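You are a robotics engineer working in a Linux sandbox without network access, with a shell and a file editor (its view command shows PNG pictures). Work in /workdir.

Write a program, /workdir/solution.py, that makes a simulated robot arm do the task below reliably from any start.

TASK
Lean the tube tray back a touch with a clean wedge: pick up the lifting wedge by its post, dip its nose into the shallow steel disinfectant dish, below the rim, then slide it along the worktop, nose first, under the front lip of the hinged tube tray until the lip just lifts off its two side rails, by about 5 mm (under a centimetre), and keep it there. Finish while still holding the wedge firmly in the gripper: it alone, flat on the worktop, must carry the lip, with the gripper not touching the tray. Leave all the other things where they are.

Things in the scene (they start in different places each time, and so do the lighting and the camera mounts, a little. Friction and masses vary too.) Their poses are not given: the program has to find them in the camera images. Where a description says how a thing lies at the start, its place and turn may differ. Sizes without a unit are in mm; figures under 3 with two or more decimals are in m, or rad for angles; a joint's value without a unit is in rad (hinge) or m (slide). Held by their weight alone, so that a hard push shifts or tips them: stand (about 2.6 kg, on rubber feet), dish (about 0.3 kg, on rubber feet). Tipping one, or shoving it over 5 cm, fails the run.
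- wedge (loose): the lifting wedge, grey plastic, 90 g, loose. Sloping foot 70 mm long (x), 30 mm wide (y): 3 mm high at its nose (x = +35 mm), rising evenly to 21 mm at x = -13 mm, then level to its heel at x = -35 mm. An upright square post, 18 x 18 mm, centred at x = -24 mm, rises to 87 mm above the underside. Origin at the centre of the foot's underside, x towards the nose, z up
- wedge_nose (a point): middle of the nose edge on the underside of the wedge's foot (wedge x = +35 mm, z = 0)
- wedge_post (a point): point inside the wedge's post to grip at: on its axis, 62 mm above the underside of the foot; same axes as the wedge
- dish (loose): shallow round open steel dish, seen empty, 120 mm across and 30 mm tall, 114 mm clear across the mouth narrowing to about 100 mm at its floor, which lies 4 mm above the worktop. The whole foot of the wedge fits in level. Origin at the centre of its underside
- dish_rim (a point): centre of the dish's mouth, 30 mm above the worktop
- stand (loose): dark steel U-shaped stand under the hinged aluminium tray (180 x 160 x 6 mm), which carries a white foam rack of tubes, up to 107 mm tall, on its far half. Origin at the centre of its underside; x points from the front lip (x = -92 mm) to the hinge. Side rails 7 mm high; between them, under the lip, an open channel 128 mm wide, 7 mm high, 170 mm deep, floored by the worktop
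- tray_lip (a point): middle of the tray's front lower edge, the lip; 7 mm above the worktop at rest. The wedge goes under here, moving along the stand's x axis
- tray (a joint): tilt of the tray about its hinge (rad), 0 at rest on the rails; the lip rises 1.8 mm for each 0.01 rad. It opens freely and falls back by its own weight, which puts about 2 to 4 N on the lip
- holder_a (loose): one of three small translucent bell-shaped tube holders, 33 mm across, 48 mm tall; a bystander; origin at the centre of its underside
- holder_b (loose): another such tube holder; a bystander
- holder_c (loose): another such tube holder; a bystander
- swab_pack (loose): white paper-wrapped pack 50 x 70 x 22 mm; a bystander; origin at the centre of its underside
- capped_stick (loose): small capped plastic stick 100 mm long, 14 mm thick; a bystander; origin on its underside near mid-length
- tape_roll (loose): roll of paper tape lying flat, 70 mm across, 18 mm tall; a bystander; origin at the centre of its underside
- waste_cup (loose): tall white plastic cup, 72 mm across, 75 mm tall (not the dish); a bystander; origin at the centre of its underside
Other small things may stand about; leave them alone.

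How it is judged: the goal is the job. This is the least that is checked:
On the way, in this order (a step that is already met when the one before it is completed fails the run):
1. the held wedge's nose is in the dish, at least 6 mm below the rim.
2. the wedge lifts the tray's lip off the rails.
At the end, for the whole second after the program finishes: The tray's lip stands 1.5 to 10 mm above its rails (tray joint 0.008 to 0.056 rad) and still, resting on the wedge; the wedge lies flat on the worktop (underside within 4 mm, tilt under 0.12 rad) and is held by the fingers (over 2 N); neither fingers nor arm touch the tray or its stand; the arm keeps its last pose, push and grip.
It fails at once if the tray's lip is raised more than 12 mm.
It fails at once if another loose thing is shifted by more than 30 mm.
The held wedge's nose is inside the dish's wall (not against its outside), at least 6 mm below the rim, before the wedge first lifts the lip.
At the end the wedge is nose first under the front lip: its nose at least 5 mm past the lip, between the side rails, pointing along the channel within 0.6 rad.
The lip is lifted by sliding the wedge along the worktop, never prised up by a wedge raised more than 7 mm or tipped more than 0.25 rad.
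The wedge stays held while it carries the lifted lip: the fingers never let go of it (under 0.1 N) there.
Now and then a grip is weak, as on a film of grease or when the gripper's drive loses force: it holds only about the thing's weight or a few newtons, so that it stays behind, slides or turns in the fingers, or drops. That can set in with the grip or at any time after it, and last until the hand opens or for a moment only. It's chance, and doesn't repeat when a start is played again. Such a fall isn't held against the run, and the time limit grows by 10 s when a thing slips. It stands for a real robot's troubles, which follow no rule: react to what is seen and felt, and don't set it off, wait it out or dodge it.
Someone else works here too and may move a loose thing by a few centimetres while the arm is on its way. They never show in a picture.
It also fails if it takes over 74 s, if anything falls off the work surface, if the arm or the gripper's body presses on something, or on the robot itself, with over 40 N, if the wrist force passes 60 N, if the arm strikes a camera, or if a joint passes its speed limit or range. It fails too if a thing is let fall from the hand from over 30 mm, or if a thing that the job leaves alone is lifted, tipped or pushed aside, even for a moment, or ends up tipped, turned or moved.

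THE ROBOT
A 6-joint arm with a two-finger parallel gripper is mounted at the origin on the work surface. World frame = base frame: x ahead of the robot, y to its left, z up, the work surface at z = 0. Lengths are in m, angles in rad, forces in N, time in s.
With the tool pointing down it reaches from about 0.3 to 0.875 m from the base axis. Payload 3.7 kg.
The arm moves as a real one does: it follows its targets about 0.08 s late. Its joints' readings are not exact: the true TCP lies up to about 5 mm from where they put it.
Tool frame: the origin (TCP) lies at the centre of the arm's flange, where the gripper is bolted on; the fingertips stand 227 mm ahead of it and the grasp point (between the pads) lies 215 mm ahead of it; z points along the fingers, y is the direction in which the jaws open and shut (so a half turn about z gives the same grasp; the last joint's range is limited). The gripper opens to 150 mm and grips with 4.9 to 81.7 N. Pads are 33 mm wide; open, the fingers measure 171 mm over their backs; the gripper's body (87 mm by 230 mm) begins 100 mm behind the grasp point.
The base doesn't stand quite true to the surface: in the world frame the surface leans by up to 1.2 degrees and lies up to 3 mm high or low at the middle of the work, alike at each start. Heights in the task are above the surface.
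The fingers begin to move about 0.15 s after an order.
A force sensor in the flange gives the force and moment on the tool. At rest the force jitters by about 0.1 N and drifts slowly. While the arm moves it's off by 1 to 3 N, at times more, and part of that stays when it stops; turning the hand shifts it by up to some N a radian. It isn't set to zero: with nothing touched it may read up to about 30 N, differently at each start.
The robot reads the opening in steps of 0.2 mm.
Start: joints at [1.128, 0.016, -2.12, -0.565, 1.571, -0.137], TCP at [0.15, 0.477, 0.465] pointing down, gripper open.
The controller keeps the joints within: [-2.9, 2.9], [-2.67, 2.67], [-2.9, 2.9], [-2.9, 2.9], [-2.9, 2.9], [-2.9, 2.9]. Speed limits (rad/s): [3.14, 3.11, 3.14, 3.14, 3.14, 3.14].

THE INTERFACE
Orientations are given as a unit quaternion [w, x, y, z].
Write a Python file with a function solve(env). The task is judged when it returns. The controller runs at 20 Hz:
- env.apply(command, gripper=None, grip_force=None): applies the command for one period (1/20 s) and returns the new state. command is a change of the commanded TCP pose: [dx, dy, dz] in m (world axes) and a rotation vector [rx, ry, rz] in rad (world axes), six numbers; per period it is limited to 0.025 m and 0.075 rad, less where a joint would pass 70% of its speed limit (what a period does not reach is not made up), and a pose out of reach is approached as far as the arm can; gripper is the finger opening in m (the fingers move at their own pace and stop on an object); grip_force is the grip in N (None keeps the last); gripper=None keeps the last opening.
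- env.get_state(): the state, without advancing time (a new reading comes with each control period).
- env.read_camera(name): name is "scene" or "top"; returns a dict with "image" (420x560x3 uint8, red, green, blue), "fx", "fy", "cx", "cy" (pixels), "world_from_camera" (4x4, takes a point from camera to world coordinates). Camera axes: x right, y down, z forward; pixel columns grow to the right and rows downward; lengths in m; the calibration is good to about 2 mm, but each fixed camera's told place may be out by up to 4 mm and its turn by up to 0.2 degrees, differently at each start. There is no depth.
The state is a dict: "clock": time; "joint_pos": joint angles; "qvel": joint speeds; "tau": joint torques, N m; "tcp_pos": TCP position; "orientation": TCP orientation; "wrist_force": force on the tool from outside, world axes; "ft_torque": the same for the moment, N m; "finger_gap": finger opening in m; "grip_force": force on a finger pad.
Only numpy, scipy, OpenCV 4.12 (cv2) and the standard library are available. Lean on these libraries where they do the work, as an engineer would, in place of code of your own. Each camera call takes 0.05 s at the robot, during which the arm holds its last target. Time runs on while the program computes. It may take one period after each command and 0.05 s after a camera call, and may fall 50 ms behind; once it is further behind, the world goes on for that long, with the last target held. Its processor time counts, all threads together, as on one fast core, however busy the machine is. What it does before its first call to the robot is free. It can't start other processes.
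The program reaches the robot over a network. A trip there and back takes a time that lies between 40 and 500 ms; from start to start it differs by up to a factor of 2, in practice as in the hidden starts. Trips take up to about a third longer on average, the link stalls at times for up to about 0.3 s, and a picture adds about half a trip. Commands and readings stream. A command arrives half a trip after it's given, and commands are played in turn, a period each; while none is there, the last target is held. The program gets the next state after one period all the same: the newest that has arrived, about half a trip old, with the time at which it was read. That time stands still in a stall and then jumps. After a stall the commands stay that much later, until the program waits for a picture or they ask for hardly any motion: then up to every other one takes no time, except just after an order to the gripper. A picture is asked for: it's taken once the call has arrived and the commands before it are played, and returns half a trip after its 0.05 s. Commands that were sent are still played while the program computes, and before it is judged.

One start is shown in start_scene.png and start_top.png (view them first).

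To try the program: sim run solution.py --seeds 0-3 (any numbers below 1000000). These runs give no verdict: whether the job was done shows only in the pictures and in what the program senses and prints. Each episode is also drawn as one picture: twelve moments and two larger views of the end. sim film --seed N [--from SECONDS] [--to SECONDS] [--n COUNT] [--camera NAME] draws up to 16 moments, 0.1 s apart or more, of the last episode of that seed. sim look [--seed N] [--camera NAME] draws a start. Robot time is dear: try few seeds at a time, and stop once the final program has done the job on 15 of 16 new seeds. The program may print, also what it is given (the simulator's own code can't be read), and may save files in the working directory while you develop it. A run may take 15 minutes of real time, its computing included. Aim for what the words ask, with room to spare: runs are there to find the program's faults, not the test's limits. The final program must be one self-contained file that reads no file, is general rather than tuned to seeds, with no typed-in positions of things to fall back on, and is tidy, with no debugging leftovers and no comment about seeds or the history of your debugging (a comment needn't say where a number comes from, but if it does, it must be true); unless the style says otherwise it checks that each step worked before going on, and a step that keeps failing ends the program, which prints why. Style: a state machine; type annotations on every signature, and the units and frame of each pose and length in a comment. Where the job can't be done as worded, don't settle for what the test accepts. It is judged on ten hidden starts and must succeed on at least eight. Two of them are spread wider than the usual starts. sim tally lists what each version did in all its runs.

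```bash
cd /workdir; ls -la; sim --help; nproc; python3 -c "import cv2,scipy;print(cv2.__version__)"
```

View /workdir/start_scene.png

View /workdir/start_top.png

```text
total 580
drwxr-xr-x  3 agent agent   4096 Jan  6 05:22 .
drwxr-xr-x 23 root  root    4096 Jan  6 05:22 ..
drwxr-xr-x  2 agent agent   4096 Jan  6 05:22 pics
-rw-r--r--  1 agent agent 294910 Jan  1  1970 start_scene.png
-rw-r--r--  1 agent agent 284938 Jan  1  1970 start_top.png
usage: sim [-h] {run,look,film,tally} ...

positional arguments:
  {run,look,film,tally}

options:
  -h, --help            show this help message and exit
4
4.12.0
```

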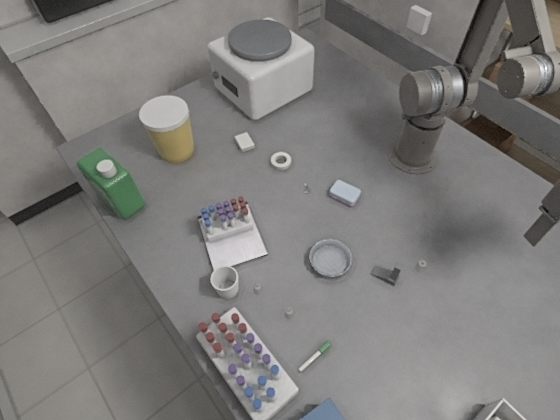

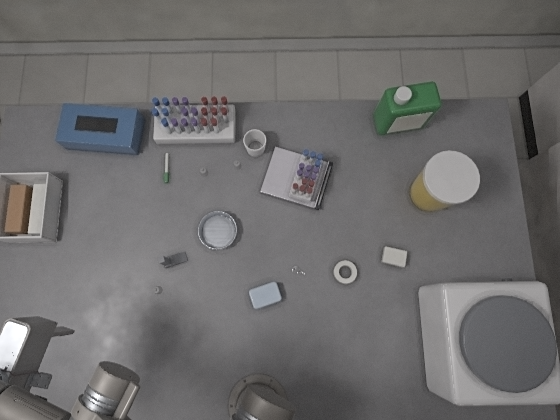

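```bash
cd /workdir; ls -la pics; for c in run look film tally; do sim $c --help; done; sim tally
python3 -c "
import cv2
for n,b in (('top',(130,90,370,320)),('scene',(180,170,440,380))):
    im=cv2.imread(f'start_{n}.png');print(im.shape)
    cv2.imwrite(f'z_{n}.png',cv2.resize(im[b[1]:b[3],b[0]:b[2]],None,fx=5,fy=5,interpolation=cv2.INTER_CUBIC))
"
```

View /workdir/z_top.png

View /workdir/z_scene.png

```text
total 8
drwxr-xr-x 2 agent agent 4096 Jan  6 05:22 .
drwxr-xr-x 3 agent agent 4096 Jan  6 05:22 ..
usage: sim run [-h] [--seeds SEEDS] [--film] program

positional arguments:
  program

options:
  -h, --help     show this help message and exit
  --seeds SEEDS
  --film
usage: sim look [-h] [--seed SEED] [--camera CAMERA]

options:
  -h, --help       show this help message and exit
  --seed SEED
  --camera CAMERA
usage: sim film [-h] [--seed SEED] [--from START] [--to STOP] [--n N]
                [--camera CAMERA]

options:
  -h, --help       show this help message and exit
  --seed SEED
  --from START
  --to STOP
  --n N
  --camera CAMERA
usage: sim tally [-h] [program]

positional arguments:
  program

options:
  -h, --help  show this help message and exit
no runs yet
(420, 560, 3)
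(420, 560, 3)
```

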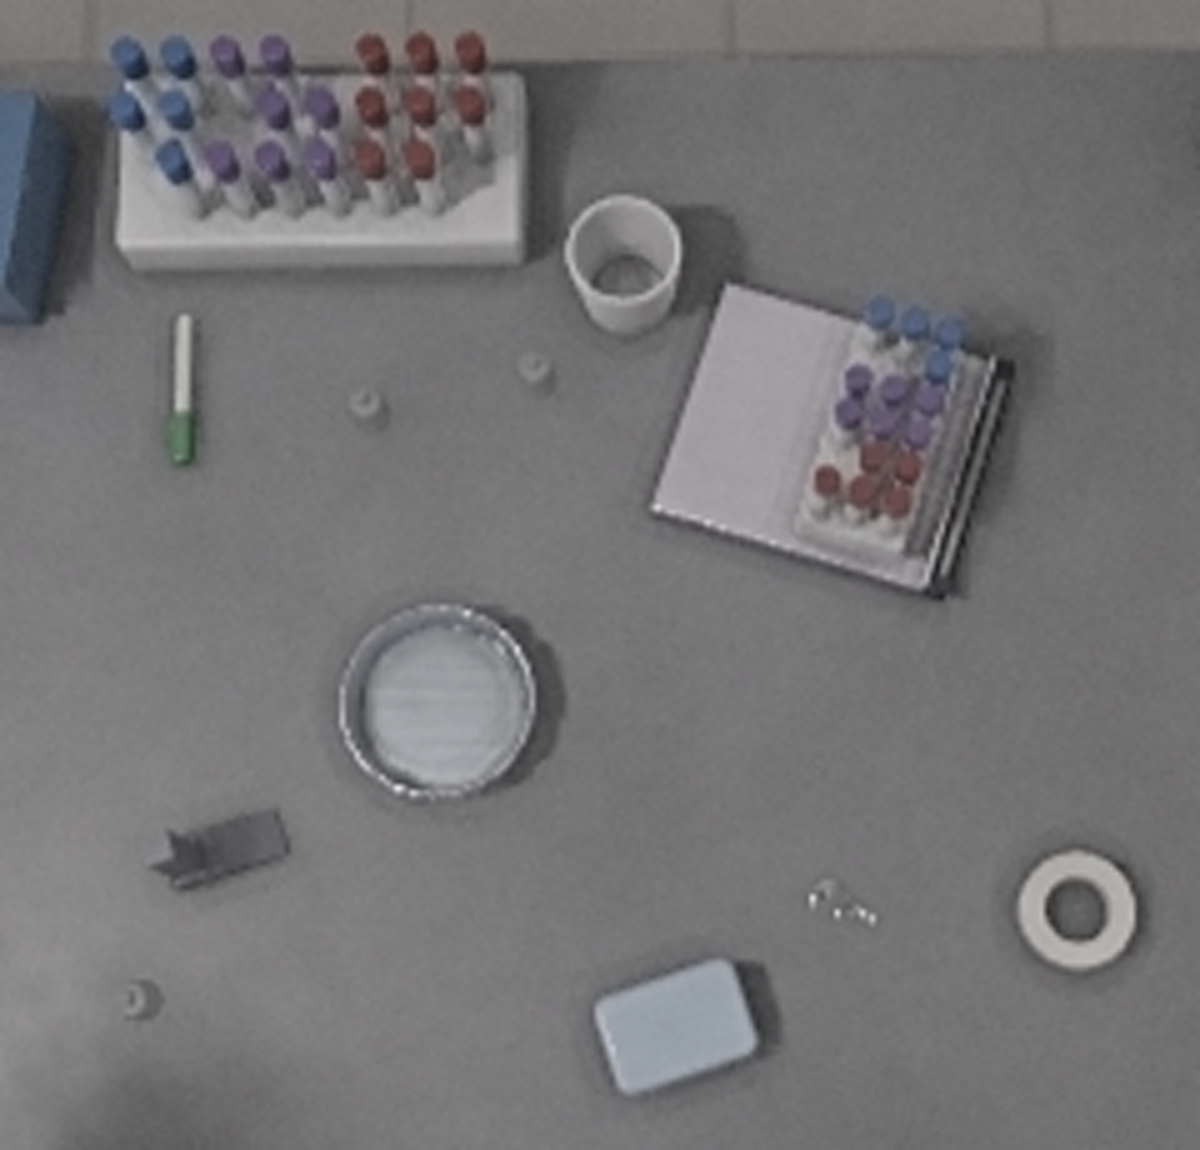

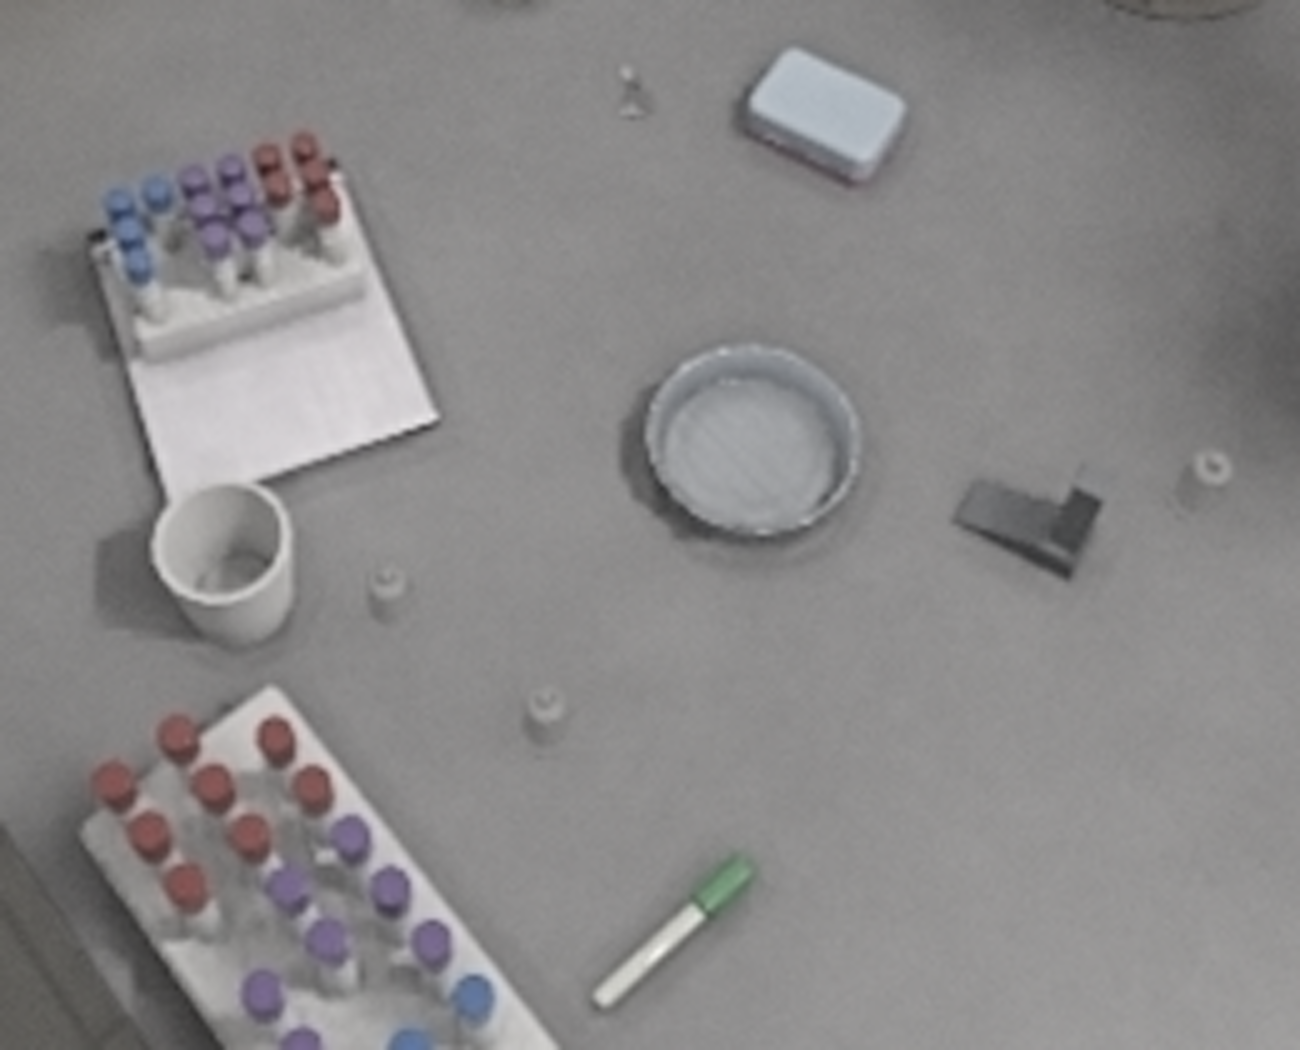

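```bash
cd /workdir; mkdir -p data; cat > cap.py <<'E'
import numpy as np, pickle, time, os
def solve(env):
    s=env.get_state(); out={'s':s}
    for n in ('top','scene'):
        out[n]=[env.read_camera(n) for _ in range(2)]
    k=len(os.listdir('data'))
    out['s2']=env.get_state()
    pickle.dump(out,open(f'data/c_{time.time_ns()}.pkl','wb'))
    np.set_printoptions(precision=4,suppress=True)
    print(s, out['s2']['clock'])
    for n in ('top','scene'): print({k:v for k,v in out[n][0].items() if k!='image'})
E
time sim run cap.py --seeds 0-2; ls data pics
```

```text
seed 0: ran (2.25 s)
  peaks (forces smoothed over 0.04 s; joint_speed as a share of its limit): {'wrist_N': 0.02, 'joint_speed': 0.0}
  printed:
    {'clock': 0.0, 'joint_pos': array([ 1.1282,  0.0164, -2.1205, -0.5643,  1.5708, -0.1368]), 'qvel': array([ 0.001 , -0.0006, -0.0015, -0.0007, -0.0016, -0.0002]), 'tau': array([ -0.1749, -16.7663,  16.9753,  -4.825 ,  -0.0207,   0.011 ]), 'tcp_pos': array([0.1504, 0.4767, 0.4647]), 'orientation': array([ 0.0004,  0.8065,  0.5912, -0.0008]), 'wrist_force': array([ 2.5016,  4.1634, -6.9325]), 'ft_torque': array([ 0.1042, -0.1409, -0.0455]), 'grip_force': 0.0, 'finger_gap': 0.149919} 0.8917
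    {'fx': 415.2588257983618, 'fy': 415.2588257983618, 'cx': 272.54435968456846, 'cy': 210.72592725031237, 'world_from_camera': array([[-0.0214, -0.9767,  0.2137,  0.2779],
           [-0.9997,  0.0179, -0.0182, -0.0338],
           [ 0.0139, -0.2141, -0.9767,  1.265 ],
           [ 0.    ,  0.    ,  0.    ,  1.    ]])}
    {'fx': 388.0965629672428, 'fy': 388.0965629672428, 'cx': 285.8622185283168, 'cy': 213.2061536996298, 'world_from_camera': array([[-0.7973,  0.5022, -0.3347,  0.9078],
           [ 0.6035,  0.6702, -0.432 ,  0.4526],
           [ 0.0073, -0.5465, -0.8374,  1.0132],
           [ 0.    ,  0.    ,  0.    ,  1.    ]])}
seed 1: ran (2.47 s)
  peaks (forces smoothed over 0.04 s; joint_speed as a share of its limit): {'wrist_N': 0.02, 'joint_speed': 0.0}
  printed:
    {'clock': 0.0, 'joint_pos': array([ 1.1282,  0.0164, -2.1205, -0.5643,  1.5708, -0.1368]), 'qvel': array([-0.0004,  0.0004, -0.0012,  0.0001,  0.0023,  0.0016]), 'tau': array([ -0.1689, -16.8028,  16.9891,  -4.8209,   0.0101,   0.0258]), 'tcp_pos': array([0.1504, 0.4767, 0.4647]), 'orientation': array([ 0.0004,  0.8066,  0.5912, -0.0008]), 'wrist_force': array([ 0.4419, -4.4288, -1.8   ]), 'ft_torque': array([-0.0334,  0.024 , -0.043 ]), 'grip_force': 0.0, 'finger_gap': 0.149919} 1.075
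    {'fx': 415.2588257983618, 'fy': 415.2588257983618, 'cx': 272.54435968456846, 'cy': 210.72592725031237, 'world_from_camera': array([[-0.0373, -0.9747,  0.2205,  0.2632],
           [-0.9993,  0.0347, -0.0157, -0.0236],
           [ 0.0076, -0.2209, -0.9753,  1.2877],
           [ 0.    ,  0.    ,  0.    ,  1.    ]])}
    {'fx': 388.0965629672428, 'fy': 388.0965629672428, 'cx': 285.8622185283168, 'cy': 213.2061536996298, 'world_from_camera': array([[-0.7745,  0.5289, -0.3471,  0.9093],
           [ 0.6326,  0.6515, -0.4188,  0.43  ],
           [ 0.0047, -0.5439, -0.8391,  0.9771],
           [ 0.    ,  0.    ,  0.    ,  1.    ]])}
seed 2: ran (2.45 s)
  peaks (forces smoothed over 0.04 s; joint_speed as a share of its limit): {'wrist_N': 0.02, 'joint_speed': 0.0}
  printed:
    {'clock': 0.0, 'joint_pos': array([ 1.1282,  0.0164, -2.1205, -0.5643,  1.5708, -0.1368]), 'qvel': array([-0.0006, -0.0009,  0.0017,  0.0009,  0.0013, -0.0017]), 'tau': array([ -0.1748, -16.8273,  16.9742,  -4.8255,  -0.0182,  -0.0201]), 'tcp_pos': array([0.1504, 0.4767, 0.4647]), 'orientation': array([ 0.0004,  0.8066,  0.5912, -0.0008]), 'wrist_force': array([-0.1928, -1.3097, -6.0716]), 'ft_torque': array([ 0.0479,  0.0854, -0.018 ]), 'grip_force': 0.0, 'finger_gap': 0.149919} 1.075
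    {'fx': 415.2588257983618, 'fy': 415.2588257983618, 'cx': 272.54435968456846, 'cy': 210.72592725031237, 'world_from_camera': array([[-0.0876, -0.9725,  0.2158,  0.2729],
           [-0.9959,  0.0811, -0.0388, -0.0056],
           [ 0.0202, -0.2183, -0.9757,  1.2904],
           [ 0.    ,  0.    ,  0.    ,  1.    ]])}
    {'fx': 388.0965629672428, 'fy': 388.0965629672428, 'cx': 285.8622185283168, 'cy': 213.2061536996298, 'world_from_camera': array([[-0.7874,  0.5163, -0.3369,  0.9276],
           [ 0.6164,  0.6476, -0.448 ,  0.4569],
           [-0.0132, -0.5604, -0.8281,  1.0006],
           [ 0.    ,  0.    ,  0.    ,  1.    ]])}
3 run
data:
c_1799212963933752899.pkl
c_1799212964215145327.pkl
c_1799212964215588558.pkl

pics:

real	0m3.444s
user	0m0.026s
sys	0m0.000s
```

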